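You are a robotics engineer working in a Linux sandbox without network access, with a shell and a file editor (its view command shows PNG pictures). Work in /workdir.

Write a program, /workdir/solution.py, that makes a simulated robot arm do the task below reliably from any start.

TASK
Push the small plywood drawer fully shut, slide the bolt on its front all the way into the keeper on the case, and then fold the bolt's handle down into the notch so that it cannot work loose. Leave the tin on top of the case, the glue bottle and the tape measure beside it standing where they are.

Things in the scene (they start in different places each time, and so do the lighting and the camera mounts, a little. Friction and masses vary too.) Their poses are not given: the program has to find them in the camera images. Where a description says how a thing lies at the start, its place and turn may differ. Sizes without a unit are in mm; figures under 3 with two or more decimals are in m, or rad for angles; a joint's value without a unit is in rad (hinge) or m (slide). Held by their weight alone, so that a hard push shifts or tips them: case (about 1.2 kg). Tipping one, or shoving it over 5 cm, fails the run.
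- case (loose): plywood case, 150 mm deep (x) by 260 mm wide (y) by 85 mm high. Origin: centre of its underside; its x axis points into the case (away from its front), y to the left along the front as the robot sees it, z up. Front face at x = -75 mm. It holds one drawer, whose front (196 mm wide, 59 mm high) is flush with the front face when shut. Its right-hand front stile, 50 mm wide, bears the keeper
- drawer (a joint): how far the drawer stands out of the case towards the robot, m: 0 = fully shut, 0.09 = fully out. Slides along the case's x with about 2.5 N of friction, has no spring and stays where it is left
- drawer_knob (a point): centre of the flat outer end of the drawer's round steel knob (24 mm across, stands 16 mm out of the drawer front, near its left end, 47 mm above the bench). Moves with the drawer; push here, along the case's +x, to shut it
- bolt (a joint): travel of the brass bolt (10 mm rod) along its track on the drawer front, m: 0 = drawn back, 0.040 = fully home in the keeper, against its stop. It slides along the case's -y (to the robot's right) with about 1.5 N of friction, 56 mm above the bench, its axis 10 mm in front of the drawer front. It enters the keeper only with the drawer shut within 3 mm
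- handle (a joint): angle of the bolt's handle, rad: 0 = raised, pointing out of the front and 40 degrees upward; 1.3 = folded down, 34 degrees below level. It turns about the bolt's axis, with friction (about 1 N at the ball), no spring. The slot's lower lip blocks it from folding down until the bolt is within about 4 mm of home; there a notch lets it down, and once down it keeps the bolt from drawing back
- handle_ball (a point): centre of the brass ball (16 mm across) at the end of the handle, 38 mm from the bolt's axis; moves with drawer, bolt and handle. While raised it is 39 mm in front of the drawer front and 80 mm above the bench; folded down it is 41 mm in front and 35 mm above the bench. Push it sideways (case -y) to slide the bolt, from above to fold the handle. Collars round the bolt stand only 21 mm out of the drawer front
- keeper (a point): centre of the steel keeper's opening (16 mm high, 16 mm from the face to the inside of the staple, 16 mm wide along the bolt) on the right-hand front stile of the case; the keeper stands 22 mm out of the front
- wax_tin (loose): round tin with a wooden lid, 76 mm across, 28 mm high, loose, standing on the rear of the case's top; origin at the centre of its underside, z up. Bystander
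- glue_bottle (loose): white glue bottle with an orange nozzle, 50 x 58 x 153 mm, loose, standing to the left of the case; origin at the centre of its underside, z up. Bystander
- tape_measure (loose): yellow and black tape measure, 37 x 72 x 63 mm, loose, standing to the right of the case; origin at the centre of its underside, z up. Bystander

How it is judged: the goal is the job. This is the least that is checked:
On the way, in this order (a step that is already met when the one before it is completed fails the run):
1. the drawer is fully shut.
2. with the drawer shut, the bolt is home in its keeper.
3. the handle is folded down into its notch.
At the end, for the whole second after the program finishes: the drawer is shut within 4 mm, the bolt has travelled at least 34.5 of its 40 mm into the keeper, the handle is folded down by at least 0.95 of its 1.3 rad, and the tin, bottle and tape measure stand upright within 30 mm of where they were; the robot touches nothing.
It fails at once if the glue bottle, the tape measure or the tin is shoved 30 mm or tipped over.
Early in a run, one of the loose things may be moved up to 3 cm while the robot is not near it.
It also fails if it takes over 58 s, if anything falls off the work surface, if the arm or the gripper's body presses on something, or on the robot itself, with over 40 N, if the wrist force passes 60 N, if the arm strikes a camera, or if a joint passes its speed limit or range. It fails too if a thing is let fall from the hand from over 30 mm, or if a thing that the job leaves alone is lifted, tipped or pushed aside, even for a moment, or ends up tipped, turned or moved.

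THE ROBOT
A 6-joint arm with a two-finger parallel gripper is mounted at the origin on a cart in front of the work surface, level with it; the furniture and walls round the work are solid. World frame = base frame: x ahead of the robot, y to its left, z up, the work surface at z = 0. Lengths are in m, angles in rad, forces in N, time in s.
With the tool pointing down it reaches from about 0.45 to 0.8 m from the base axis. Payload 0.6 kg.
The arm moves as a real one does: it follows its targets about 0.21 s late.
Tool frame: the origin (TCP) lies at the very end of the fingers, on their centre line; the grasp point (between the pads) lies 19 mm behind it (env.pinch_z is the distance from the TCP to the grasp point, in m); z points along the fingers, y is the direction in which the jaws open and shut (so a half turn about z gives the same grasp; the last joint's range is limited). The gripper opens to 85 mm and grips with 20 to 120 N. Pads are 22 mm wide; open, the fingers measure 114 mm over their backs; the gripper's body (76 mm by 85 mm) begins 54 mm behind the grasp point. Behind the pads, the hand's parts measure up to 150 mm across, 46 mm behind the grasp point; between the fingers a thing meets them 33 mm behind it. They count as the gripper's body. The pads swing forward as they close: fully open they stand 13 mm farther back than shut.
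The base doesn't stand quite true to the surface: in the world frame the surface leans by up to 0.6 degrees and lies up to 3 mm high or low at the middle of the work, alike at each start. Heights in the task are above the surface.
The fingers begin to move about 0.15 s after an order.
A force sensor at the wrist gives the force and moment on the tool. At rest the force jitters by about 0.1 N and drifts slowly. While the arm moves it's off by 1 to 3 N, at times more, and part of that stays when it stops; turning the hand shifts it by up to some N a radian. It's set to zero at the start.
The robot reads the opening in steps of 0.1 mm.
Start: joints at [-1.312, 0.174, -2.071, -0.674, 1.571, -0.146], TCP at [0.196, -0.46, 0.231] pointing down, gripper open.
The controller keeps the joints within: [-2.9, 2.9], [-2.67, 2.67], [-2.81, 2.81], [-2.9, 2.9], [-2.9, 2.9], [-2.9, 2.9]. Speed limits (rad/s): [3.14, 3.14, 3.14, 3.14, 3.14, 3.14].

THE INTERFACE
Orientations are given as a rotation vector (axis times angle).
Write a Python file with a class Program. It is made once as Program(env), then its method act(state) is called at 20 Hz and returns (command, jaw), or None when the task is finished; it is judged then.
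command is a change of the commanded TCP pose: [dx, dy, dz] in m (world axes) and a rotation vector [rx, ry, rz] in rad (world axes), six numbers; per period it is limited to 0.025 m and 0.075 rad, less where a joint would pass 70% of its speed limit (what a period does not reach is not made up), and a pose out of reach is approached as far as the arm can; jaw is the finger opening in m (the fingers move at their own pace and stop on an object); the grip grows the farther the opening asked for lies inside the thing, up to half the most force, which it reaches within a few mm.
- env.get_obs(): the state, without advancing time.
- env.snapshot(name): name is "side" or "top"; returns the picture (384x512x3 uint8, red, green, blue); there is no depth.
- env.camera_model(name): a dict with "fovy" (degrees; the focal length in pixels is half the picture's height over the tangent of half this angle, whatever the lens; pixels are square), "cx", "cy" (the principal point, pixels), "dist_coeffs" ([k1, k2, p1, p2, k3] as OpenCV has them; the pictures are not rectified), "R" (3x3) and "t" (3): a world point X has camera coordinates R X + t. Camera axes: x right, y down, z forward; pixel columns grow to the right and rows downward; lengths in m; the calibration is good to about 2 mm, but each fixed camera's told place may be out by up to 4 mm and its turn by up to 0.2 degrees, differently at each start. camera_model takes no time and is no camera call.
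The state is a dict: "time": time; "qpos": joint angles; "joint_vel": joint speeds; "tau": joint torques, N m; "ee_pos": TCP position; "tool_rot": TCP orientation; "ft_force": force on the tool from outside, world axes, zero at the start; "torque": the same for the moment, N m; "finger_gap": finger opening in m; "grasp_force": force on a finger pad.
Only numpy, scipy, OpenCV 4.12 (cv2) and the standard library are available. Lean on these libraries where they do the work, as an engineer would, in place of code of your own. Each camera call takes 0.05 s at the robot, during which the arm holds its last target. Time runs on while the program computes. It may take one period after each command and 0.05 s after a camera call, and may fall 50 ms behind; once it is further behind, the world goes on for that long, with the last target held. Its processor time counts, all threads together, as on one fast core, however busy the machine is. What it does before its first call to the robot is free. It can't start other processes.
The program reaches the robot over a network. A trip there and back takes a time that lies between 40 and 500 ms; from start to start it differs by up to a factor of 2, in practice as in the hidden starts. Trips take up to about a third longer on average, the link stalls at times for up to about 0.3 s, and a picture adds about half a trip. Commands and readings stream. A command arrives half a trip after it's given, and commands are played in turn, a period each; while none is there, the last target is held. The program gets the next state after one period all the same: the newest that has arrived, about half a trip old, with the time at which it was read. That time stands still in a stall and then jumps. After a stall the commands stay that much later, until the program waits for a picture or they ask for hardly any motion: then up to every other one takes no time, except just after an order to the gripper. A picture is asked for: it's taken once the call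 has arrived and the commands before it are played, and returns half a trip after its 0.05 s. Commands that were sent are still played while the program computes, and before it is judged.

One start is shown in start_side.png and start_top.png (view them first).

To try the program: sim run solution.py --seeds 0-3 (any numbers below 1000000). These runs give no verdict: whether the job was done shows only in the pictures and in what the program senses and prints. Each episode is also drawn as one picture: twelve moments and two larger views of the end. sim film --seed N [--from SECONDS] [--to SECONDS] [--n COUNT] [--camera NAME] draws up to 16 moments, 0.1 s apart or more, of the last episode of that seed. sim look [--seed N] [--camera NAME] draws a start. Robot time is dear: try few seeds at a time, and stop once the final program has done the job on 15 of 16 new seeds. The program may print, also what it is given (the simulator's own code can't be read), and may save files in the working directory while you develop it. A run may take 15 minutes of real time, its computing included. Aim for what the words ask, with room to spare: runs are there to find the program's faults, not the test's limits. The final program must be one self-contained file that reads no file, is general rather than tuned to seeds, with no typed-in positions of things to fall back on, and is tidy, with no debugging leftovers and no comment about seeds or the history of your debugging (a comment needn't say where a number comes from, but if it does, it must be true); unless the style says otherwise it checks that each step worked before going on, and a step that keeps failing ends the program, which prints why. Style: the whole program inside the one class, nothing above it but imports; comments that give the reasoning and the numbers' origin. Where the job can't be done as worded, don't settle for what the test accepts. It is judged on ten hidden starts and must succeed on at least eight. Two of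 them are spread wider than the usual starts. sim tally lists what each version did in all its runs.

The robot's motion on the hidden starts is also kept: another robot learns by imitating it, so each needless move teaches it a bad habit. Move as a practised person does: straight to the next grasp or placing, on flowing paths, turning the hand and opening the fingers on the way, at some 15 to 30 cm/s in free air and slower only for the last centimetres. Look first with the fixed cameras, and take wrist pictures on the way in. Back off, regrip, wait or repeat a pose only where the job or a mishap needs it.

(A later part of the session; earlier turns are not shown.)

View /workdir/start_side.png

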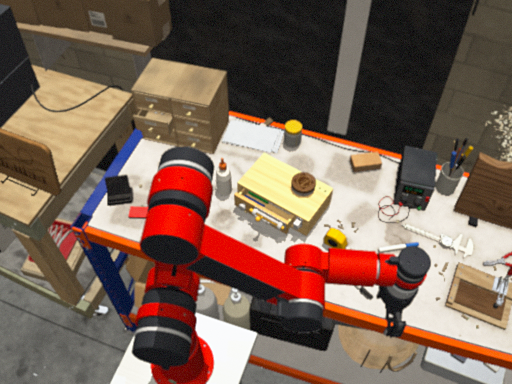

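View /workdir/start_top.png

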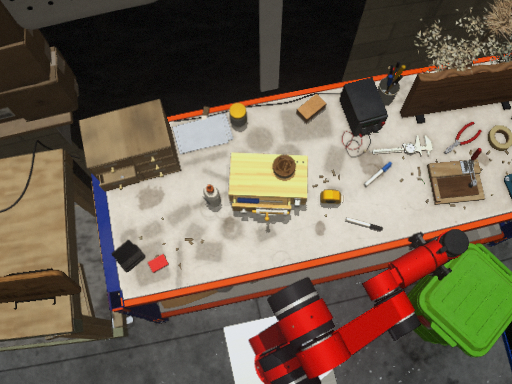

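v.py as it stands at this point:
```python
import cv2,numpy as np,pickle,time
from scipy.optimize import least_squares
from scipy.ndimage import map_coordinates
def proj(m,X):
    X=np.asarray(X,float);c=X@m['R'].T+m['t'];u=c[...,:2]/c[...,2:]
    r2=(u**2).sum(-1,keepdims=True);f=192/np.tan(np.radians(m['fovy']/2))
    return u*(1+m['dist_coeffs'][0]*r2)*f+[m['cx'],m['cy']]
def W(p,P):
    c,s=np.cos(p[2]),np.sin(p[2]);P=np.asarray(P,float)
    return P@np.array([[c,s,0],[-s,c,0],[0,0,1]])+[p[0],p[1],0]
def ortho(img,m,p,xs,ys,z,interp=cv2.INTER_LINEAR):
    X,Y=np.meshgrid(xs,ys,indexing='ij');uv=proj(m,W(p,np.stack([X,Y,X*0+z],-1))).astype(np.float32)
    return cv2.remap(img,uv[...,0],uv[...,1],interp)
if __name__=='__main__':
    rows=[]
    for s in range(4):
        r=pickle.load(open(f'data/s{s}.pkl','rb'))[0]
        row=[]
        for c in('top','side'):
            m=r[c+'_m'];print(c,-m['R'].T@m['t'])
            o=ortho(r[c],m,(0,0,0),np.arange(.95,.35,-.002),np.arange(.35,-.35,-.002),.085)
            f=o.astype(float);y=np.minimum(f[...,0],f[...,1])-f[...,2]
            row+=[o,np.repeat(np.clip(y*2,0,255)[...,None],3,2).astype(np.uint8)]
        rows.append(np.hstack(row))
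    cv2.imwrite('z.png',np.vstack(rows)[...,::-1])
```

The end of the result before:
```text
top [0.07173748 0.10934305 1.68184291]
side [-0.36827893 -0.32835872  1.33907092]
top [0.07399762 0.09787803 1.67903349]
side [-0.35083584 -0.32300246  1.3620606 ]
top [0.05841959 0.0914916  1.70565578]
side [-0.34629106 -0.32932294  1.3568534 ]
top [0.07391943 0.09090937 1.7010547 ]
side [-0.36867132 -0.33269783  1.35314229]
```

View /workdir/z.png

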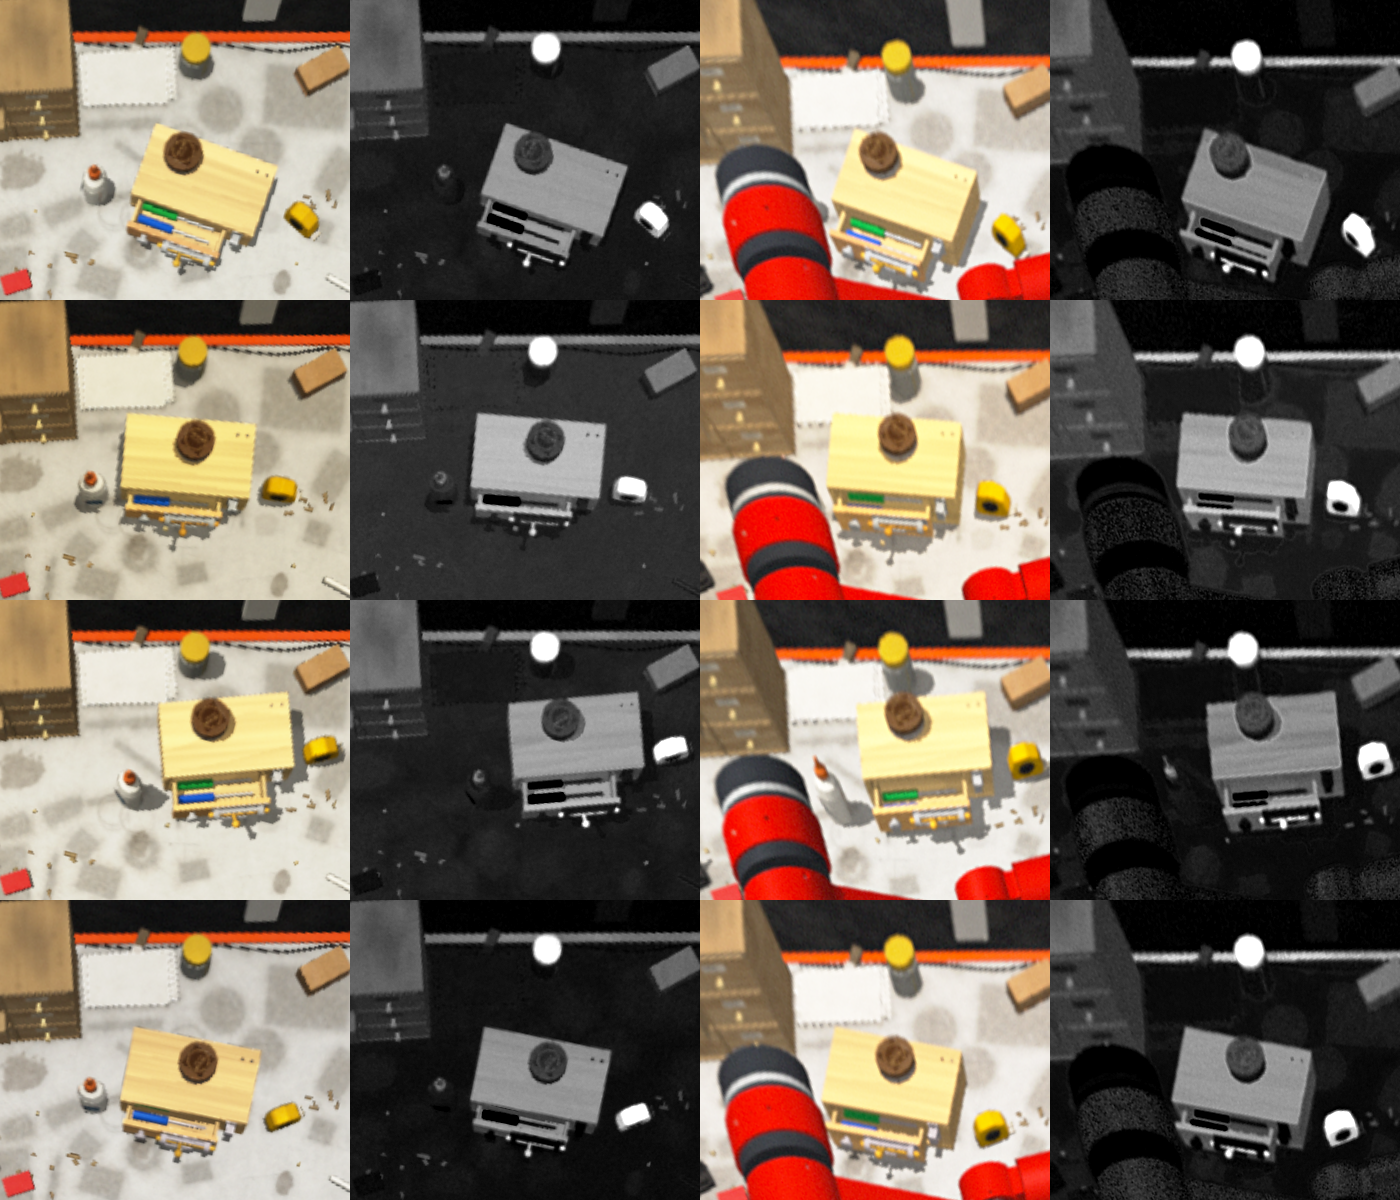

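```bash
cd /workdir; cat > v2.py <<'E'
from v import *
def yel(f): return np.minimum(f[...,0],f[...,1])-f[...,2]
def coarse(img,m):
    xs=np.arange(.35,.95,.004);ys=np.arange(-.4,.4,.004)
    Y=np.clip(yel(ortho(img,m,(0,0,0),xs,ys,.085).astype(np.float32)),0,110)
    g=np.arange(-44,45)*.004;X,Yy=np.meshgrid(g,g,indexing='ij');best=(-1,)
    for a in np.radians(np.arange(-48,49,3)):
        u=X*np.cos(a)+Yy*np.sin(a);v=-X*np.sin(a)+Yy*np.cos(a)
        e=np.maximum(abs(u)-.075,abs(v)-.13)
        i=(e<0)&(e>-.016);o=(e>0)&(e<.016)&(u>-.075)
        k=(i/i.sum()-o/o.sum()).astype(np.float32)
        _,s,_,(j,i)=cv2.minMaxLoc(cv2.filter2D(Y,-1,k))
        if s>best[0]:best=(s,np.array([xs[i],ys[j],a]))
    return best
def edges():
    P=[];N=[]
    for s in(-1,1):
        for y in np.linspace(-.12,.12,31):P.append((s*.075,y,.085));N.append((s,0,0))
        for x in np.linspace(-.065,.065,21):P.append((x,s*.13,.085));N.append((0,s,0))
    return np.array(P),np.array(N,float)
def fine(img,m,p):
    P,N=edges();f=img.astype(np.float32)
    for reach in(.012,.007,.006):
        s=np.arange(-reach,reach+1e-4,.0005)
        X=W(p,P[:,None]+s[None,:,None]*N[:,None]);uv=proj(m,X).astype(np.float32)
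        prof=cv2.GaussianBlur(cv2.remap(f,uv[...,0],uv[...,1],cv2.INTER_CUBIC),(0,0),sigmaX=2,sigmaY=.6)
        g=np.linalg.norm(np.gradient(prof,axis=1),axis=2)*2
        pk=np.zeros(g.shape,bool);pk[:,1:-1]=(g[:,1:-1]>=g[:,2:])&(g[:,1:-1]>g[:,:-2])&(g[:,1:-1]>5)
        k=pk.argmax(1);ok=pk.any(1)&(yel(prof[:,0])>45)
        E=X[np.arange(len(P)),k][ok]
        res=lambda q:((E-W(q,P[ok]))*W((0,0,q[2]),N[ok])).sum(1)
        p=least_squares(res,p,loss='cauchy',f_scale=.001,x_scale=[1,1,8]).x
    r=res(p)
    return p,(abs(r)<.002).sum()/len(P),[round(1e3*np.median(r[(N[ok]==n).all(1)]),1) for n in([-1,0,0],[1,0,0],[0,1,0],[0,-1,0])]
if __name__=='__main__':
  rows=[]
  for s in range(4):
    r=pickle.load(open(f'data/s{s}.pkl','rb'))[0];row=[]
    t=time.time();sc,p0=coarse(r['top'],r['top_m']);print(sc,p0,time.time()-t)
    for c in('top','side'):
        t=time.time();p,q,e=fine(r[c],r[c+'_m'],p0);print('  ',c,p.round(4),q,e,time.time()-t)
        for z in(.08,.047):
            o=ortho(r[c],r[c+'_m'],p,np.arange(-.05,-.23,-.0008),np.arange(.16,-.16,-.0008),z,cv2.INTER_CUBIC)
            for y in np.arange(-.15,.151,.05):cv2.line(o,(int(round((.16-y)/.0008)),0),(int(round((.16-y)/.0008)),225),(255,0,255),1)
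            for x in(-.075,-.125,-.175):cv2.line(o,(0,int((-.05-x)/.0008)),(400,int((-.05-x)/.0008)),(255,0,255),1)
            row.append(o)
    rows.append(np.hstack(row))
  cv2.imwrite('z.png',np.vstack(rows)[...,::-1])
E
python3 v2.py
```

View /workdir/z.png

```text
54.00625228881836 [ 0.594      -0.06       -0.36651914] 0.09348297119140625
   top [ 0.5914 -0.0577 -0.3396] 0.8942307692307693 [np.float64(-0.4), np.float64(-0.3), np.float64(-0.5), np.float64(-0.5)] 0.012215375900268555
   side [ 0.58   -0.0562 -0.3295] 0.8653846153846154 [np.float64(0.4), np.float64(0.7), np.float64(-0.9), np.float64(-0.8)] 0.011958599090576172
57.792259216308594 [ 0.642      -0.028      -0.10471976] 0.07661008834838867
   top [ 0.6397 -0.0255 -0.0881] 0.9423076923076923 [np.float64(-0.5), np.float64(-0.5), np.float64(-0.5), np.float64(-0.5)] 0.011340618133544922
   side [ 0.6403 -0.0364 -0.0786] 0.8461538461538461 [np.float64(0.5), np.float64(1.3), np.float64(-0.0), np.float64(0.0)] 0.013519287109375
53.757591247558594 [ 0.682      -0.1         0.10471976] 0.08539748191833496
   top [ 0.6811 -0.1016  0.0847] 0.9230769230769231 [np.float64(-0.0), np.float64(0.0), np.float64(0.0), np.float64(-0.0)] 0.010843992233276367
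   side [ 0.6786 -0.0964  0.0915] 0.7596153846153846 [np.float64(0.0), np.float64(2.5), np.float64(0.0), np.float64(-0.0)] 0.013635635375976562
56.16708755493164 [ 0.602      -0.032      -0.20943951] 0.08765506744384766
   top [ 0.6002 -0.0307 -0.1864] 0.8942307692307693 [np.float64(-0.1), np.float64(-0.4), np.float64(-0.5), np.float64(-0.9)] 0.011343002319335938
   side [ 0.5986 -0.0318 -0.1803] 0.8653846153846154 [np.float64(0.6), np.float64(1.3), np.float64(-0.5), np.float64(-0.5)] 0.012154579162597656
```

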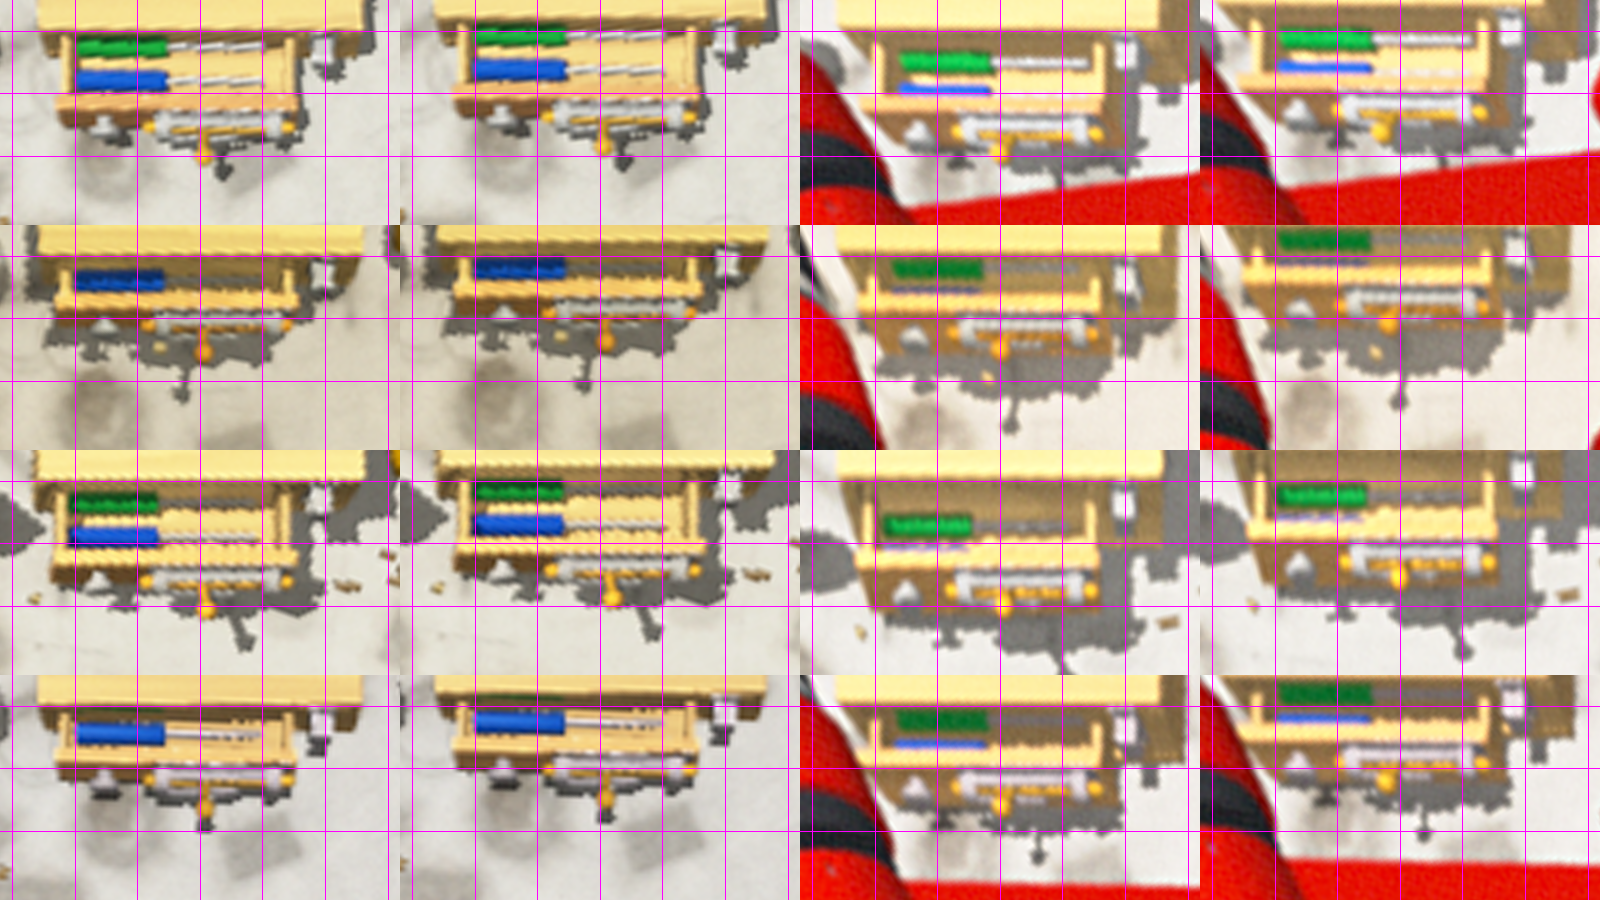

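```bash
cd /workdir; cat > x1.py <<'E'
import numpy as np, cv2, pickle, time, sys
from scipy.spatial.transform import Rotation as Rot
from scipy.interpolate import BPoly
from scipy.optimize import least_squares
E
sed -n '/^def proj/,/^if __name__/p' v.py | head -n -1 >> x1.py; sed -n '/^def yel/,/^if __name__/p' v2.py | head -n -1 >> x1.py; cat >> x1.py <<'E'
def ball(views):
    xs=np.arange(-.235,-.085,.001);ys=np.arange(-.06,.03,.001);S=0
    g=np.arange(-15,16);X,Y=np.meshgrid(g,g,indexing='ij');r=np.hypot(X,Y)
    i=r<7;o=(r>10)&(r<15)&(X<6);k=(i/i.sum()-o/o.sum()).astype(np.float32)
    for img,m,p in views:
        f=ortho(img,m,p,xs,ys,.08).astype(np.float32);s=cv2.filter2D(yel(f),-1,k);S=S+s
        _,v,_,(j,i)=cv2.minMaxLoc(s);print('ball',v,xs[i],ys[j])
    _,v,_,(j,i)=cv2.minMaxLoc(S);return xs[i],ys[j]
class Program:
    def __init__(s,env):
        s.env=env;s.g=s.run();s.log=[];s.pics=[];s.ph='';s.name='data/x_%d.pkl'%int(time.time()*1000);s.jaw=.085
    def act(s,st):
        s.st=st;c=next(s.g,None)
        if c is None:
            pickle.dump((s.log,s.pics),open(s.name,'wb'));print(s.name);return None
        s.log.append((s.ph,s.pos.copy(),st));return c,s.jaw
    def snap(s):
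        r={}
        for c in('top','side'):r[c]=s.env.snapshot(c);r[c+'_m']=s.env.camera_model(c)
        s.pics.append(r);return r
    def step(s,p,R=None):
        d=p-s.pos;s.pos=p.copy();w=np.zeros(3)
        if R is not None:w=(R*s.R.inv()).as_rotvec();s.R=R
        return np.r_[d,w]
    def move(s,pts,T,R=None):
        B=BPoly(np.array([s.pos]+list(pts))[:,None,:],[0,1]);n=int(T/.05);R0=s.R
        u=np.linspace(0,1,200);L=np.r_[0,np.cumsum(np.linalg.norm(np.diff(B(u),axis=0),axis=1))]
        for k in range(1,n+1):
            t=k/n;a=t*t*(3-2*t)
            yield s.step(B(np.interp(a*L[-1],L,u)),None if R is None else Rot.from_rotvec(a*(R*R0.inv()).as_rotvec())*R0)
    def wait(s,n):
        for _ in range(n):yield np.zeros(6)
    def push(s,d,fast,far,thr):
        x=0;f0=s.st['ft_force'].copy()
        while x<far:
            v=np.clip((fast-x)*4,.008,.04);x+=v*.05;yield s.step(s.pos+d*v*.05)
            if x>fast and -(s.st['ft_force']-f0)@d>thr:break
        print(s.ph,x,fast,s.st['ft_force']-f0)
    def run(s):
        s.pos=s.st['ee_pos'].copy();s.R=Rot.from_rotvec(s.st['tool_rot'])
        r=s.snap();_,p0=coarse(r['top'],r['top_m']);V=[(r[c],r[c+'_m'],fine(r[c],r[c+'_m'],p0)[0]) for c in('top','side')]
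        p=.6*V[0][2]+.4*V[1][2];bx,by=ball(V);d=-bx-.114;print(V[0][2],V[1][2],d,by);s.pics[0]['p']=p
        ex=W((0,0,p[2]),(1,0,0));ey=W((0,0,p[2]),(0,1,0));ez=np.array([0,0,1.])
        R=Rot.from_euler('z',p[2])*Rot.from_euler('x',np.pi);s.jaw=0
        h=W(p,(-.102-d-.02,.078,.13));s.ph='transit'
        yield from s.move([np.array([.5,-.3,.23]),h+[.03,-.1,.08],h],3.5,R)
        yield from s.wait(10);s.snap();yield from s.wait(2)
        print('off',s.st['ee_pos']-s.pos,(Rot.from_rotvec(s.st['tool_rot'])*R.inv()).as_rotvec(),s.st['qpos'])
        s.pos=s.st['ee_pos'].copy();s.R=Rot.from_rotvec(s.st['tool_rot']);s.ph='down'
        yield from s.move([W(p,(-.102-d-.02,.078,.038))],1.,R);yield from s.wait(10)
        s.ph='drawer';yield from s.push(ex,d+.01,d+.03,5.5)
        s.ph='hold';yield from s.wait(10);s.snap();s.ph='toball'
        yield from s.move([W(p,(-.125,.078,.045)),W(p,(-.114,by+.04,.07))],1.);yield from s.wait(10)
        s.ph='bolt';yield from s.push(-ey,.048,.075,4.5)
        s.ph='hold';yield from s.wait(10);s.snap();s.ph='over'
        q=s.pos.copy()
        yield from s.move([q+ey*.008,q+ey*.008+ez*.04,q-ey*.014+ez*.03-ex*.003],1.);yield from s.wait(10)
        s.ph='fold';q=s.pos.copy();f0=s.st['ft_force'].copy()
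        for z in np.arange(q[2],.034,-.00075):
            a=np.arcsin(np.clip((z-.064)/.038,-.56,.643));t=q-ex*(.038*np.cos(a)-.029-.002+.004*(.7-a)/1.3);t[2]=z
            yield s.step(t)
            if (s.st['ft_force']-f0)[2]>8:break
        s.ph='hold';yield from s.wait(10);s.ph='away'
        yield from s.move([s.pos+ez*.1-ex*.02,np.array([.4,-.3,.22])],2.5);yield from s.wait(10);s.snap()
E
cat > pl.py <<'E'
import pickle,sys,numpy as np
from v import W
log,pics=pickle.load(open(sys.argv[1],'rb'));p=pics[0]['p'];c,s=np.cos(p[2]),np.sin(p[2]);M=np.array([[c,s,0],[-s,c,0],[0,0,1]]);o=np.array([p[0],p[1],0])
np.set_printoptions(precision=1,suppress=True,floatmode='fixed',linewidth=200)
k=int(sys.argv[2]) if len(sys.argv)>2 else 1
for i,(ph,c,st) in enumerate(log):
    if i%k==0 and (len(sys.argv)<4 or ph in sys.argv[3:]):print(f"{st['time']:.2f} {ph:7}",M@(c-o)*1e3,M@(st['ee_pos']-o)*1e3,M@st['ft_force'])
E
sim run x1.py --seeds 1; python3 pl.py $(ls -t data/x_*|head -1) 2
```

```text
seed 1: ran (29.51 s, 0.07 s of it while the program computed)
  peaks (forces smoothed over 0.04 s; joint_speed as a share of its limit): {'wrist_N': 6.33, 'joint_speed': 0.18}
  printed:
    ball 73.71923065185547 -0.1509999999999999 -0.002999999999999947
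    ball 97.23123168945312 -0.1489999999999999 5.551115123125783e-17
    [ 0.63973179 -0.02547236 -0.08808103] [ 0.64028945 -0.03635127 -0.07855349] 0.03599999999999991 -0.0009999999999999454
    off [ 0.0014084  -0.00525742  0.00794206] [-0.00462096 -0.01980663 -0.00013879] [-0.03170664  0.40409379 -2.24856234 -1.10180279  1.56680447  0.0517623 ]
    drawer 0.0663222783999998 0.04599999999999991 [-2.75456676  1.29794671 -0.90936091]
    bolt 0.07512227839999983 0.048 [0.69373399 2.44400467 0.20158864]
    data/x_1799221430051.pkl
seed 1 drawn, picture: /workdir/pics/film_5_1.png
1 run
0.00 transit [-407.2 -460.5  223.4] [-407.6 -460.7  223.4] [0.0 0.0 0.0]
0.47 transit [-404.6 -458.8  223.5] [-407.6 -460.5  223.2] [-0.1  0.4 -0.2]
0.57 transit [-399.4 -455.6  223.6] [-407.6 -460.6  223.3] [ 0.0  0.4 -0.0]
0.67 transit [-392.0 -450.8  223.7] [-407.0 -460.5  223.6] [-0.6  0.3 -1.0]
0.77 transit [-382.5 -444.5  223.9] [-403.9 -461.2  226.8] [-0.3  0.3 -0.4]
0.87 transit [-371.2 -436.7  224.1] [-398.8 -459.5  228.9] [-0.5  0.1 -0.5]
0.97 transit [-358.2 -427.4  224.3] [-391.7 -455.7  230.1] [-0.0  0.3 -0.5]
1.07 transit [-343.9 -416.6  224.4] [-382.4 -450.7  231.5] [-0.9 -0.3 -0.2]
1.17 transit [-328.4 -404.2  224.5] [-371.5 -443.6  232.1] [-1.0 -0.4 -1.0]
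1.27 transit [-312.1 -390.2  224.6] [-359.1 -434.6  232.1] [-0.0  0.5 -0.0]
1.37 transit [-295.2 -374.6  224.4] [-345.2 -424.3  232.3] [0.4 0.5 0.6]
1.47 transit [-278.0 -357.5  224.2] [-330.2 -412.4  232.4] [ 0.1  0.8 -1.0]
1.57 transit [-260.8 -338.9  223.7] [-314.2 -399.0  232.5] [-0.3  0.5 -0.6]
1.67 transit [-244.0 -318.8  223.0] [-297.6 -383.9  232.5] [-1.2  1.0 -0.4]
1.77 transit [-227.7 -297.2  222.0] [-280.5 -367.4  232.8] [-0.9  0.5 -0.0]
1.87 transit [-212.3 -274.4  220.7] [-263.3 -349.4  232.8] [-0.2  0.4  2.1]
1.97 transit [-198.0 -250.5  219.0] [-246.5 -329.7  232.1] [-0.1  1.2  0.2]
2.07 transit [-185.1 -225.7  216.8] [-230.1 -308.7  231.2] [-0.0  0.5 -0.2]
2.17 transit [-173.6 -200.1  214.2] [-214.5 -286.3  230.0] [ 0.9  1.0 -0.9]
2.27 transit [-163.8 -174.2  211.1] [-200.0 -262.8  228.4] [1.2 0.4 0.5]
2.37 transit [-155.8 -148.1  207.4] [-186.6 -238.2  226.3] [0.9 0.9 0.3]
2.47 transit [-149.4 -122.2  203.1] [-174.7 -212.9  223.9] [ 0.5 -0.0 -0.2]
2.57 transit [-144.7  -96.8  198.3] [-164.4 -187.1  220.9] [ 0.5  0.9 -1.0]
2.67 transit [-141.7  -72.2  193.0] [-155.8 -161.1  217.4] [0.5 0.8 1.2]
2.77 transit [-140.1  -48.7  187.1] [-148.9 -135.2  213.3] [-0.2  0.7  0.5]
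2.87 transit [-139.8  -26.7  180.8] [-143.7 -109.7  208.7] [ 0.6  1.5 -0.4]
2.97 transit [-140.7   -6.3  174.1] [-140.1  -84.9  203.6] [-0.4  0.7 -0.0]
3.07 transit [-142.4   12.2  167.1] [-138.0  -61.2  197.9] [-0.1  0.7 -0.4]
3.17 transit [-144.8   28.6  160.0] [-137.2  -38.7  191.8] [0.3 1.0 0.1]
3.27 transit [-147.5   42.7  153.0] [-137.7  -17.8  185.2] [ 0.5  1.3 -0.8]
3.37 transit [-150.3   54.4  146.4] [-139.0    1.2  178.4] [-0.3  0.8 -0.8]
3.47 transit [-153.0   63.8  140.5] [-141.1   18.2  171.4] [0.3 1.2 0.0]
3.57 transit [-155.3   70.8  135.6] [-143.6   33.0  164.5] [-0.4  0.9 -1.2]
3.67 transit [-157.0   75.4  132.1] [-146.5   45.3  157.8] [-0.2  1.3 -0.7]
3.77 transit [-157.9   77.7  130.2] [-149.6   55.1  151.2] [ 0.4  1.6 -0.7]
3.87 transit [-158.0   78.0  130.0] [-152.1   62.5  145.8] [-0.1  1.2 -0.8]
3.97 transit [-158.0   78.0  130.0] [-154.1   67.7  141.9] [-0.0  1.3 -1.2]
4.07 transit [-158.0   78.0  130.0] [-155.2   70.7  139.6] [ 0.3  1.5 -0.3]
4.17 transit [-158.0   78.0  130.0] [-155.6   71.9  138.8] [ 0.2  1.1 -0.4]
4.27 transit [-158.0   78.0  130.0] [-155.8   72.4  138.4] [ 0.3  1.0 -0.2]
4.37 transit [-158.0   78.0  130.0] [-155.9   72.6  138.2] [ 0.3  0.9 -0.1]
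4.80 down    [-156.2   72.9  137.2] [-156.2   72.9  137.9] [ 0.2  1.1 -0.2]
4.90 down    [-156.3   73.2  131.9] [-156.2   72.9  137.9] [ 0.1  1.0 -0.2]
5.00 down    [-156.4   73.7  122.3] [-156.1   72.9  137.9] [ 0.0  0.8 -0.1]
5.10 down    [-156.7   74.3  109.8] [-155.8   73.0  136.8] [0.2 1.2 0.2]
5.20 down    [-156.9   75.1   95.4] [-155.7   73.2  132.1] [0.1 1.1 0.5]
5.30 down    [-157.2   75.8   80.5] [-155.9   73.6  123.5] [0.1 0.6 0.5]
5.40 down    [-157.5   76.6   66.2] [-156.1   74.1  112.1] [-0.0  0.5 -0.3]
5.50 down    [-157.7   77.2   53.6] [-156.2   74.7   98.8] [0.1 0.6 0.1]
5.60 down    [-157.9   77.7   44.1] [-156.5   75.4   84.4] [ 0.1  1.6 -0.5]
5.70 down    [-158.0   78.0   38.7] [-156.8   76.1   70.3] [-0.1  0.8 -0.8]
5.80 down    [-158.0   78.0   38.0] [-157.4   76.7   57.5] [ 0.5  1.1 -0.5]
5.90 down    [-158.0   78.0   38.0] [-158.5   77.2   47.1] [-0.3  1.3 -0.8]
6.00 down    [-158.0   78.0   38.0] [-158.6   77.6   41.2] [-0.4  0.5 -0.4]
6.10 down    [-158.0   78.0   38.0] [-158.1   77.8   39.3] [ 0.2  1.1 -0.1]
6.20 down    [-158.0   78.0   38.0] [-157.8   78.0   38.8] [ 0.1  1.2 -0.1]
6.30 drawer  [-156.0   78.0   38.0] [-157.7   78.0   38.6] [ 0.2  1.0 -0.2]
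6.40 drawer  [-152.0   78.0   38.0] [-157.8   78.0   38.4] [ 0.0  1.0 -0.1]
6.50 drawer  [-148.0   78.0   38.0] [-157.6   78.1   38.3] [-0.2  0.9 -0.4]
6.60 drawer  [-144.0   78.0   38.0] [-155.5   78.2   38.4] [ 0.1  1.1 -0.3]
6.70 drawer  [-140.0   78.0   38.0] [-152.6   78.4   38.1] [-0.4  0.4  0.1]
6.80 drawer  [-136.0   78.0   38.0] [-149.0   78.5   38.0] [-0.1  1.3 -0.8]
6.90 drawer  [-132.0   78.0   38.0] [-145.2   78.4   38.0] [ 0.2  1.0 -0.5]
7.00 drawer  [-128.0   78.0   38.0] [-141.2   78.2   37.9] [ 0.1  1.0 -0.2]
7.10 drawer  [-124.0   78.0   38.0] [-137.3   78.1   37.9] [-0.1  1.1 -0.1]
7.20 drawer  [-120.0   78.0   38.0] [-133.9   78.2   37.6] [-3.1  1.0  1.4]
7.30 drawer  [-117.1   78.0   38.0] [-129.8   78.2   37.6] [-2.9  0.5  1.4]
7.40 drawer  [-115.3   78.0   38.0] [-125.7   78.2   37.6] [-2.8  0.7  1.4]
7.50 drawer  [-114.1   78.0   38.0] [-121.8   78.2   37.6] [-2.7  1.1  1.4]
7.60 drawer  [-113.3   78.0   38.0] [-118.8   78.1   37.6] [-2.5  1.3  0.6]
7.70 drawer  [-112.5   78.0   38.0] [-116.6   78.1   37.6] [-2.3  1.1  0.5]
7.80 drawer  [-111.7   78.0   38.0] [-115.2   78.1   37.6] [-2.5  1.2  0.6]
7.90 drawer  [-110.9   78.0   38.0] [-114.1   78.1   37.7] [-2.4  1.2  0.0]
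8.00 drawer  [-110.1   78.0   38.0] [-113.2   78.1   37.7] [-2.4  1.4 -0.1]
8.10 drawer  [-109.3   78.0   38.0] [-112.3   78.1   37.7] [-2.5  1.4 -0.4]
8.20 drawer  [-108.5   78.0   38.0] [-111.5   78.1   37.7] [-2.3  1.7 -0.9]
8.30 drawer  [-107.7   78.0   38.0] [-110.7   78.1   37.7] [-2.6  1.7 -0.8]
8.40 drawer  [-106.9   78.0   38.0] [-109.8   78.1   37.7] [-2.3  1.6 -1.1]
8.50 drawer  [-106.1   78.0   38.0] [-109.0   78.1   37.7] [-2.3  1.7 -1.5]
8.60 drawer  [-105.3   78.0   38.0] [-108.2   78.1   37.7] [-2.6  1.9 -1.9]
8.70 drawer  [-104.5   78.0   38.0] [-107.4   78.1   37.7] [-2.5  1.8 -2.1]
8.80 drawer  [-103.7   78.0   38.0] [-106.6   78.1   37.7] [-2.5  1.8 -2.3]
8.90 drawer  [-102.9   78.0   38.0] [-105.8   78.1   37.7] [-2.6  1.8 -2.4]
9.00 drawer  [-102.1   78.0   38.0] [-105.0   78.1   37.7] [-2.6  1.8 -2.6]
9.10 drawer  [-101.3   78.0   38.0] [-104.2   78.1   37.7] [-2.6  1.8 -2.7]
9.20 drawer  [-100.5   78.0   38.0] [-103.2   78.0   37.9] [-2.3  1.9 -2.4]
9.30 drawer  [-99.7  78.0  38.0] [-102.4   78.0   37.9] [-2.4  2.0 -2.5]
9.40 drawer  [-98.9  78.0  38.0] [-101.6   78.0   37.9] [-2.6  1.9 -2.8]
9.50 drawer  [-98.1  78.0  38.0] [-100.8   78.0   37.9] [-2.4  1.8 -2.8]
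9.60 drawer  [-97.3  78.0  38.0] [-100.0   78.0   37.9] [-2.4  2.0 -2.5]
9.70 drawer  [-96.5  78.0  38.0] [-99.2  78.0  37.9] [-2.3  1.8 -2.5]
9.80 drawer  [-95.7  78.0  38.0] [-98.3  78.0  38.0] [-2.4  1.7 -2.0]
9.90 drawer  [-94.9  78.0  38.0] [-97.4  78.1  38.1] [-2.5  1.8 -2.2]
10.00 drawer  [-94.1  78.0  38.0] [-96.6  78.1  38.1] [-2.4  2.0 -2.2]
10.10 drawer  [-93.3  78.0  38.0] [-95.8  78.1  38.1] [-2.4  2.0 -1.9]
10.20 drawer  [-92.5  78.0  38.0] [-95.1  78.1  38.1] [-2.5  2.1 -1.3]
10.30 drawer  [-91.7  78.0  38.0] [-94.3  78.2  38.1] [-2.4  2.0 -1.3]
10.40 hold    [-91.7  78.0  38.0] [-93.5  78.2  38.1] [-2.6  2.3 -1.2]
10.50 hold    [-91.7  78.0  38.0] [-92.7  78.2  38.1] [-2.6  2.4 -0.9]
10.60 hold    [-91.7  78.0  38.0] [-92.1  78.1  38.1] [-2.5  2.4 -0.9]
10.70 hold    [-91.7  78.0  38.0] [-91.8  78.1  38.1] [-2.8  2.5 -0.6]
10.80 hold    [-91.7  78.0  38.0] [-91.7  78.1  38.1] [-2.9  2.5 -0.6]
11.22 toball  [-93.4  78.0  38.4] [-91.6  78.1  38.1] [-3.0  2.7 -0.1]
11.32 toball  [-98.2  77.6  39.7] [-91.6  78.1  38.0] [-2.9  2.7 -0.0]
11.43 toball  [-104.7   75.9   42.2] [-91.7  78.1  38.1] [-2.3  2.9 -0.3]
11.53 toball  [-111.2   71.8   46.4] [-92.4  76.8  38.8] [ 0.9  0.4 -0.3]
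11.62 toball  [-115.3   65.3   51.9] [-97.0  76.6  39.8] [ 0.3  0.9 -0.5]
11.72 toball  [-116.7   57.7   57.5] [-103.1   75.2   42.0] [ 0.2  0.7 -0.3]
11.82 toball  [-116.4   50.5   62.5] [-108.9   71.7   45.9] [ 0.2  1.5 -0.2]
11.93 toball  [-115.4   44.5   66.4] [-112.7   66.1   51.1] [0.2 1.2 0.1]
12.03 toball  [-114.4   40.5   69.0] [-114.4   59.2   56.7] [ 0.9  0.8 -0.1]
12.12 toball  [-114.0   39.0   70.0] [-115.1   52.4   61.3] [ 0.6  1.1 -0.6]
12.22 toball  [-114.0   39.0   70.0] [-114.8   46.6   65.2] [0.0 1.3 0.5]
12.32 toball  [-114.0   39.0   70.0] [-114.4   42.4   67.8] [ 0.6  0.6 -0.1]
12.43 toball  [-114.0   39.0   70.0] [-114.5   40.4   68.9] [0.2 0.8 0.1]
12.53 toball  [-114.0   39.0   70.0] [-114.6   39.7   69.2] [0.1 1.0 0.1]
12.62 toball  [-114.0   39.0   70.0] [-114.6   39.4   69.4] [0.2 1.2 0.0]
12.72 bolt    [-114.0   35.0   70.0] [-114.5   39.3   69.5] [0.1 1.0 0.0]
12.82 bolt    [-114.0   31.0   70.0] [-114.3   39.2   69.7] [0.1 1.3 0.0]
12.93 bolt    [-114.0   27.0   70.0] [-114.2   38.3   69.8] [0.5 1.4 0.2]
13.03 bolt    [-114.0   23.0   70.0] [-113.7   35.5   70.1] [-0.0  1.2  0.1]
13.12 bolt    [-114.0   19.0   70.0] [-113.7   31.8   70.1] [0.4 1.6 0.1]
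13.22 bolt    [-114.0   15.0   70.0] [-113.9   28.0   70.0] [ 0.6  1.1 -0.0]
13.32 bolt    [-114.0   11.0   70.0] [-113.9   24.1   70.0] [ 0.5  1.5 -0.3]
13.43 bolt    [-114.0    7.0   70.0] [-113.9   20.1   70.0] [ 0.4  0.9 -0.4]
13.53 bolt    [-114.0    3.0   70.0] [-114.0   16.7   69.9] [ 0.4  3.0 -0.5]
13.62 bolt    [-114.0   -1.0   70.0] [-114.0   13.1   69.9] [ 0.3  3.0 -0.0]
13.72 bolt    [-114.0   -3.9   70.0] [-114.1    8.9   69.9] [-0.2  3.1 -0.2]
13.82 bolt    [-114.0   -5.7   70.0] [-114.1    4.6   69.9] [-0.1  3.1 -0.3]
13.93 bolt    [-114.0   -6.9   70.0] [-114.2    0.6   69.9] [-1.0  3.1  0.4]
14.03 bolt    [-114.0   -7.7   70.0] [-114.2   -2.5   69.9] [-1.1  2.7  0.5]
14.12 bolt    [-114.0   -8.5   70.0] [-114.2   -4.7   69.9] [-1.3  3.0  0.8]
14.22 bolt    [-114.0   -9.3   70.0] [-114.2   -6.2   69.9] [-1.6  2.9  1.2]
14.32 bolt    [-114.0  -10.1   70.0] [-114.2   -7.2   69.9] [-1.9  3.0  1.1]
14.43 bolt    [-114.0  -10.9   70.0] [-114.2   -8.1   69.9] [-1.9  2.9  0.9]
14.53 bolt    [-114.0  -11.7   70.0] [-114.2   -9.0   69.9] [-2.3  3.1  0.9]
14.62 bolt    [-114.0  -12.5   70.0] [-114.2   -9.8   69.9] [-2.1  3.1  1.0]
14.72 bolt    [-114.0  -13.3   70.0] [-114.2  -10.7   69.9] [-2.4  2.8  1.1]
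14.82 bolt    [-114.0  -14.1   70.0] [-114.2  -11.5   69.9] [-2.3  2.6  1.2]
14.93 bolt    [-114.0  -14.9   70.0] [-114.1  -12.3   69.9] [-2.2  2.7  0.9]
15.03 bolt    [-114.0  -15.7   70.0] [-114.1  -13.1   69.9] [-2.0  2.4  0.7]
15.12 bolt    [-114.0  -16.5   70.0] [-114.0  -13.9   69.9] [-2.2  2.5  1.0]
15.22 bolt    [-114.0  -17.3   70.0] [-114.1  -14.7   69.9] [-2.1  2.6  0.8]
15.32 bolt    [-114.0  -18.1   70.0] [-114.1  -15.5   70.0] [-2.0  2.6  0.6]
15.43 bolt    [-114.0  -18.9   70.0] [-114.1  -16.3   70.0] [-2.0  2.5  1.0]
15.53 bolt    [-114.0  -19.7   70.0] [-114.0  -17.1   70.0] [-2.0  2.7  0.7]
15.62 bolt    [-114.0  -20.5   70.0] [-114.0  -17.9   70.0] [-2.1  2.6  0.6]
15.72 bolt    [-114.0  -21.3   70.0] [-114.0  -18.7   70.0] [-2.3  3.0  0.8]
15.82 bolt    [-114.0  -22.1   70.0] [-113.9  -19.3   70.1] [-1.3  3.2  0.0]
15.93 bolt    [-114.0  -22.9   70.0] [-113.8  -20.1   70.1] [-0.6  3.4 -0.2]
16.02 bolt    [-114.0  -23.7   70.0] [-113.7  -20.9   70.2] [-0.3  3.3 -0.2]
16.12 bolt    [-114.0  -24.5   70.0] [-113.7  -21.7   70.2] [-0.0  3.2 -0.5]
16.23 bolt    [-114.0  -25.3   70.0] [-113.7  -22.5   70.2] [ 0.2  3.4 -0.3]
16.32 bolt    [-114.0  -26.1   70.0] [-113.7  -23.3   70.2] [ 0.7  3.6 -0.2]
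16.43 bolt    [-114.0  -26.9   70.0] [-113.8  -24.1   70.2] [ 0.8  3.3 -0.2]
16.52 bolt    [-114.0  -27.7   70.0] [-113.8  -24.9   70.1] [ 0.6  3.4 -0.4]
16.62 bolt    [-114.0  -28.5   70.0] [-113.8  -25.7   70.1] [ 0.7  3.5 -0.0]
16.73 bolt    [-114.0  -29.3   70.0] [-113.8  -26.6   70.1] [0.6 3.7 0.0]
16.82 bolt    [-114.0  -30.1   70.0] [-113.8  -27.4   70.1] [ 0.6  3.5 -0.1]
16.93 bolt    [-114.0  -30.9   70.0] [-113.9  -28.2   70.1] [0.8 3.5 0.1]
17.02 bolt    [-114.0  -31.7   70.0] [-113.9  -29.0   70.1] [0.6 3.5 0.1]
17.12 bolt    [-114.0  -32.5   70.0] [-113.9  -29.8   70.1] [0.7 3.7 0.2]
17.23 bolt    [-114.0  -33.3   70.0] [-113.9  -30.6   70.1] [ 0.7  3.8 -0.0]
17.32 bolt    [-114.0  -34.1   70.0] [-113.9  -31.4   70.1] [0.8 3.6 0.1]
17.43 bolt    [-114.0  -34.9   70.0] [-114.0  -32.3   70.0] [0.8 3.6 0.0]
17.52 bolt    [-114.0  -35.7   70.0] [-114.0  -33.0   70.0] [1.0 3.7 0.3]
17.62 hold    [-114.0  -36.1   70.0] [-114.1  -33.8   70.0] [0.7 3.7 0.3]
17.73 hold    [-114.0  -36.1   70.0] [-114.1  -34.6   70.0] [0.9 4.1 0.2]
17.82 hold    [-114.0  -36.1   70.0] [-114.1  -35.4   70.0] [0.9 3.8 0.2]
17.93 hold    [-114.0  -36.1   70.0] [-114.1  -35.8   70.0] [0.9 3.8 0.3]
18.02 hold    [-114.0  -36.1   70.0] [-114.2  -36.0   70.0] [0.9 3.8 0.2]
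18.12 over    [-114.0  -35.8   70.0] [-114.2  -36.0   70.0] [0.9 3.8 0.3]
18.55 over    [-114.0  -33.8   71.4] [-114.2  -36.1   70.0] [0.8 3.8 0.3]
18.65 over    [-114.0  -32.0   75.4] [-114.2  -36.1   70.0] [0.8 3.8 0.3]
18.75 over    [-114.1  -31.2   81.2] [-114.3  -36.0   69.9] [1.1 3.2 0.2]
18.85 over    [-114.3  -31.7   87.9] [-115.0  -35.6   70.8] [ 0.4  1.1 -0.4]
18.95 over    [-114.7  -33.7   94.5] [-114.7  -34.0   74.6] [ 0.5  1.0 -0.7]
19.05 over    [-115.3  -37.8   99.7] [-114.5  -32.7   80.0] [ 0.2  1.2 -0.7]
19.15 over    [-116.0  -43.2  101.6] [-114.4  -32.5   86.3] [ 0.2  0.3 -1.0]
19.25 over    [-116.6  -47.5  101.0] [-114.6  -33.6   92.7] [0.8 1.2 0.1]
19.35 over    [-117.0  -49.8  100.1] [-114.9  -37.1   97.8] [ 0.3  1.3 -0.2]
19.45 over    [-117.0  -50.1  100.0] [-115.3  -41.8  100.3] [0.3 0.6 0.1]
19.55 over    [-117.0  -50.1  100.0] [-115.7  -46.0  100.8] [ 0.4  0.8 -0.2]
19.65 over    [-117.0  -50.1  100.0] [-116.7  -48.5  100.1] [-0.1  0.8 -0.3]
19.75 over    [-117.0  -50.1  100.0] [-117.0  -49.4  100.0] [ 0.1  0.8 -0.2]
19.85 over    [-117.0  -50.1  100.0] [-117.1  -49.8  100.0] [ 0.1  1.0 -0.3]
19.95 fold    [-115.1  -50.1  100.0] [-117.0  -49.9  100.1] [ 0.2  1.0 -0.2]
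20.05 fold    [-115.1  -50.1   98.5] [-117.0  -50.0  100.1] [ 0.1  1.0 -0.3]
20.15 fold    [-115.1  -50.1   97.0] [-117.0  -50.0  100.1] [-0.0  0.9 -0.2]
20.25 fold    [-115.1  -50.1   95.5] [-116.2  -50.2   99.8] [ 0.3  1.0 -0.1]
20.35 fold    [-115.1  -50.1   94.0] [-115.9  -50.2   98.5] [ 0.3  1.0 -0.4]
20.45 fold    [-115.1  -50.1   92.5] [-115.6  -50.3   97.1] [ 0.5  1.2 -0.6]
20.55 fold    [-115.1  -50.1   91.0] [-115.3  -50.3   95.8] [ 0.3  0.9 -0.1]
20.65 fold    [-115.1  -50.1   89.5] [-115.0  -50.4   94.5] [ 0.3  0.8 -0.2]
20.75 fold    [-115.5  -50.1   88.0] [-114.7  -50.4   93.2] [ 0.2  0.8 -0.1]
20.85 fold    [-116.8  -50.1   86.5] [-114.6  -50.5   91.8] [ 0.2  0.7 -0.0]
20.95 fold    [-118.0  -50.1   85.0] [-114.9  -50.3   90.1] [ 0.2  0.8 -0.3]
21.05 fold    [-119.1  -50.1   83.5] [-115.5  -50.2   88.5] [ 0.4  0.9 -0.1]
21.15 fold    [-120.1  -50.1   82.0] [-116.5  -50.0   87.0] [ 0.4  0.9 -0.5]
21.25 fold    [-121.0  -50.1   80.5] [-117.6  -49.8   85.5] [ 0.4  0.8 -0.4]
21.35 fold    [-121.8  -50.1   79.0] [-118.7  -49.6   84.0] [ 0.1  1.1 -0.1]
21.45 fold    [-122.6  -50.1   77.5] [-119.4  -49.7   82.7] [0.0 1.1 1.4]
21.55 fold    [-123.2  -50.1   76.0] [-120.4  -49.8   81.3] [-1.2  1.6  2.3]
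21.65 fold    [-123.8  -50.1   74.5] [-121.7  -49.9   79.4] [-2.2  1.5  2.9]
21.75 fold    [-124.3  -50.1   73.0] [-122.7  -50.0   77.7] [-3.7  1.3  3.7]
21.85 fold    [-124.8  -50.1   71.5] [-123.7  -50.1   76.0] [-4.7  1.3  4.2]
21.95 fold    [-125.2  -50.1   70.0] [-124.0  -50.2   74.7] [-4.3  1.0  3.5]
22.05 fold    [-125.5  -50.1   68.5] [-124.5  -50.3   73.2] [-4.1  0.5  3.2]
22.15 fold    [-125.8  -50.1   67.0] [-124.9  -50.4   71.7] [-4.3  0.6  3.0]
22.25 fold    [-126.0  -50.1   65.5] [-125.3  -50.4   70.2] [-4.0  0.3  2.9]
22.35 fold    [-126.2  -50.1   64.0] [-125.6  -50.4   68.8] [-4.3 -0.1  2.9]
22.45 fold    [-126.2  -50.1   62.5] [-125.8  -50.3   67.3] [-4.1 -0.1  2.5]
22.55 fold    [-126.3  -50.1   61.0] [-126.0  -50.3   65.8] [-4.1 -0.2  2.3]
22.65 fold    [-126.3  -50.1   59.5] [-126.2  -50.2   64.3] [-4.3 -0.4  2.3]
22.75 fold    [-126.2  -50.1   58.0] [-126.3  -50.2   62.8] [-3.8 -0.2  1.9]
22.85 fold    [-126.0  -50.1   56.5] [-126.3  -50.1   61.3] [-3.7 -0.0  1.8]
22.95 fold    [-125.8  -50.1   55.0] [-126.3  -50.1   59.8] [-3.7  0.2  2.0]
23.05 fold    [-125.5  -50.1   53.5] [-126.4  -50.1   58.2] [-3.9  0.2  1.3]
23.15 fold    [-125.2  -50.1   52.0] [-126.5  -50.1   56.6] [-3.9 -0.1  1.3]
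23.25 fold    [-124.8  -50.1   50.5] [-126.6  -50.1   54.9] [-4.0 -0.1  1.2]
23.35 fold    [-124.3  -50.1   49.0] [-126.3  -50.0   53.4] [-4.1 -0.0  1.0]
23.45 fold    [-123.8  -50.1   47.5] [-125.5  -50.1   52.2] [-3.6  0.6  1.0]
23.55 fold    [-123.1  -50.1   46.0] [-125.1  -50.1   50.7] [-3.7  0.7  0.8]
23.65 fold    [-122.4  -50.1   44.5] [-124.6  -50.2   49.3] [-4.0  0.5  0.6]
23.75 fold    [-121.6  -50.1   43.0] [-124.0  -50.1   47.8] [-3.6  0.3  0.4]
23.85 fold    [-121.5  -50.1   41.5] [-123.4  -50.1   46.3] [-3.5  0.1  0.4]
23.95 fold    [-121.5  -50.1   40.0] [-122.7  -50.1   44.8] [-3.5  0.7  0.2]
24.05 fold    [-121.5  -50.1   38.5] [-122.0  -49.9   43.4] [-3.4  0.9  0.0]
24.15 fold    [-121.5  -50.1   37.0] [-121.5  -49.8   42.0] [-3.2  0.9  0.2]
24.25 fold    [-121.5  -50.1   35.5] [-121.2  -49.8   40.6] [-2.1  1.1  0.4]
24.35 hold    [-121.5  -50.1   34.7] [-120.8  -49.8   39.4] [-1.4  1.0  0.5]
24.45 hold    [-121.5  -50.1   34.7] [-120.6  -49.9   38.1] [-0.7  1.2  0.7]
24.55 hold    [-121.5  -50.1   34.7] [-120.6  -50.0   36.7] [0.1 1.2 0.4]
24.65 hold    [-121.5  -50.1   34.7] [-120.9  -50.0   35.6] [ 0.0  1.3 -0.0]
24.75 hold    [-121.5  -50.1   34.7] [-120.9  -50.0   35.3] [0.1 1.2 0.3]
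24.85 away    [-121.5  -50.1   35.1] [-121.0  -50.0   35.1] [0.1 1.0 0.5]
24.95 away    [-122.2  -50.2   38.1] [-121.0  -50.0   35.1] [0.0 1.1 0.4]
25.05 away    [-123.4  -50.6   43.8] [-121.0  -50.0   35.0] [0.0 1.0 0.3]
25.15 away    [-125.3  -51.9   51.9] [-121.5  -50.0   35.1] [ 0.6  1.1 -0.3]
25.25 away    [-128.0  -54.6   61.9] [-122.5  -49.9   37.6] [ 0.4  1.1 -0.4]
25.35 away    [-131.4  -59.3   73.3] [-123.5  -50.4   43.0] [ 0.3  1.1 -0.6]
25.45 away    [-135.5  -66.1   85.5] [-125.2  -51.8   50.6] [ 0.3  0.8 -0.6]
25.55 away    [-140.1  -75.2   97.9] [-127.5  -54.4   60.1] [ 0.7  0.8 -1.2]
25.65 away    [-145.3  -86.2  110.2] [-130.6  -58.7   70.9] [ 0.1  1.3 -0.5]
25.75 away    [-150.8  -99.0  122.2] [-134.4  -65.0   82.6] [ 0.5  1.4 -0.9]
25.85 away    [-156.5 -113.3  133.6] [-138.8  -73.4   94.8] [1.0 1.6 0.1]
25.95 away    [-162.4 -128.6  144.4] [-143.7  -83.7  107.0] [0.6 1.5 0.4]
26.05 away    [-168.3 -144.6  154.6] [-149.1  -95.9  119.0] [1.3 1.2 0.4]
26.15 away    [-174.2 -161.1  164.1] [-154.7 -109.5  130.5] [ 0.5  0.7 -0.6]
26.25 away    [-179.9 -177.7  172.9] [-160.7 -124.2  141.3] [ 1.5  0.7 -0.3]
26.35 away    [-185.5 -194.1  181.0] [-167.5 -139.5  150.9] [ 0.5  0.5 -0.9]
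26.45 away    [-190.9 -210.1  188.4] [-173.2 -155.7  160.6] [-0.1  1.3 -0.6]
26.55 away    [-195.9 -225.3  195.1] [-179.1 -171.9  169.5] [-0.3  0.6 -0.6]
26.65 away    [-200.5 -239.5  201.0] [-184.8 -188.1  177.7] [0.2 0.9 0.3]
26.75 away    [-204.7 -252.4  206.2] [-190.2 -204.0  185.2] [-0.4  0.9 -0.0]
26.85 away    [-208.3 -263.8  210.6] [-195.4 -219.1  192.0] [-0.7  0.9  0.1]
26.95 away    [-211.3 -273.4  214.2] [-200.2 -233.4  198.1] [-0.1  1.6  0.6]
27.05 away    [-213.7 -281.0  217.0] [-203.9 -247.0  203.7] [-0.1  1.5  0.3]
27.15 away    [-215.4 -286.3  218.9] [-207.3 -259.1  208.5] [0.5 0.3 0.1]
27.25 away    [-216.3 -289.1  219.9] [-210.4 -269.3  212.3] [0.2 1.0 0.2]
27.35 away    [-216.4 -289.4  220.0] [-212.8 -277.4  215.4] [0.1 0.7 0.1]
27.45 away    [-216.4 -289.4  220.0] [-214.6 -283.3  217.6] [ 0.3  1.0 -0.6]
27.55 away    [-216.4 -289.4  220.0] [-215.7 -286.7  218.8] [ 0.4  0.6 -0.1]
27.65 away    [-216.4 -289.4  220.0] [-216.1 -288.2  219.4] [ 0.3  0.9 -0.3]
27.75 away    [-216.4 -289.4  220.0] [-216.3 -288.7  219.6] [ 0.2  1.1 -0.1]
```

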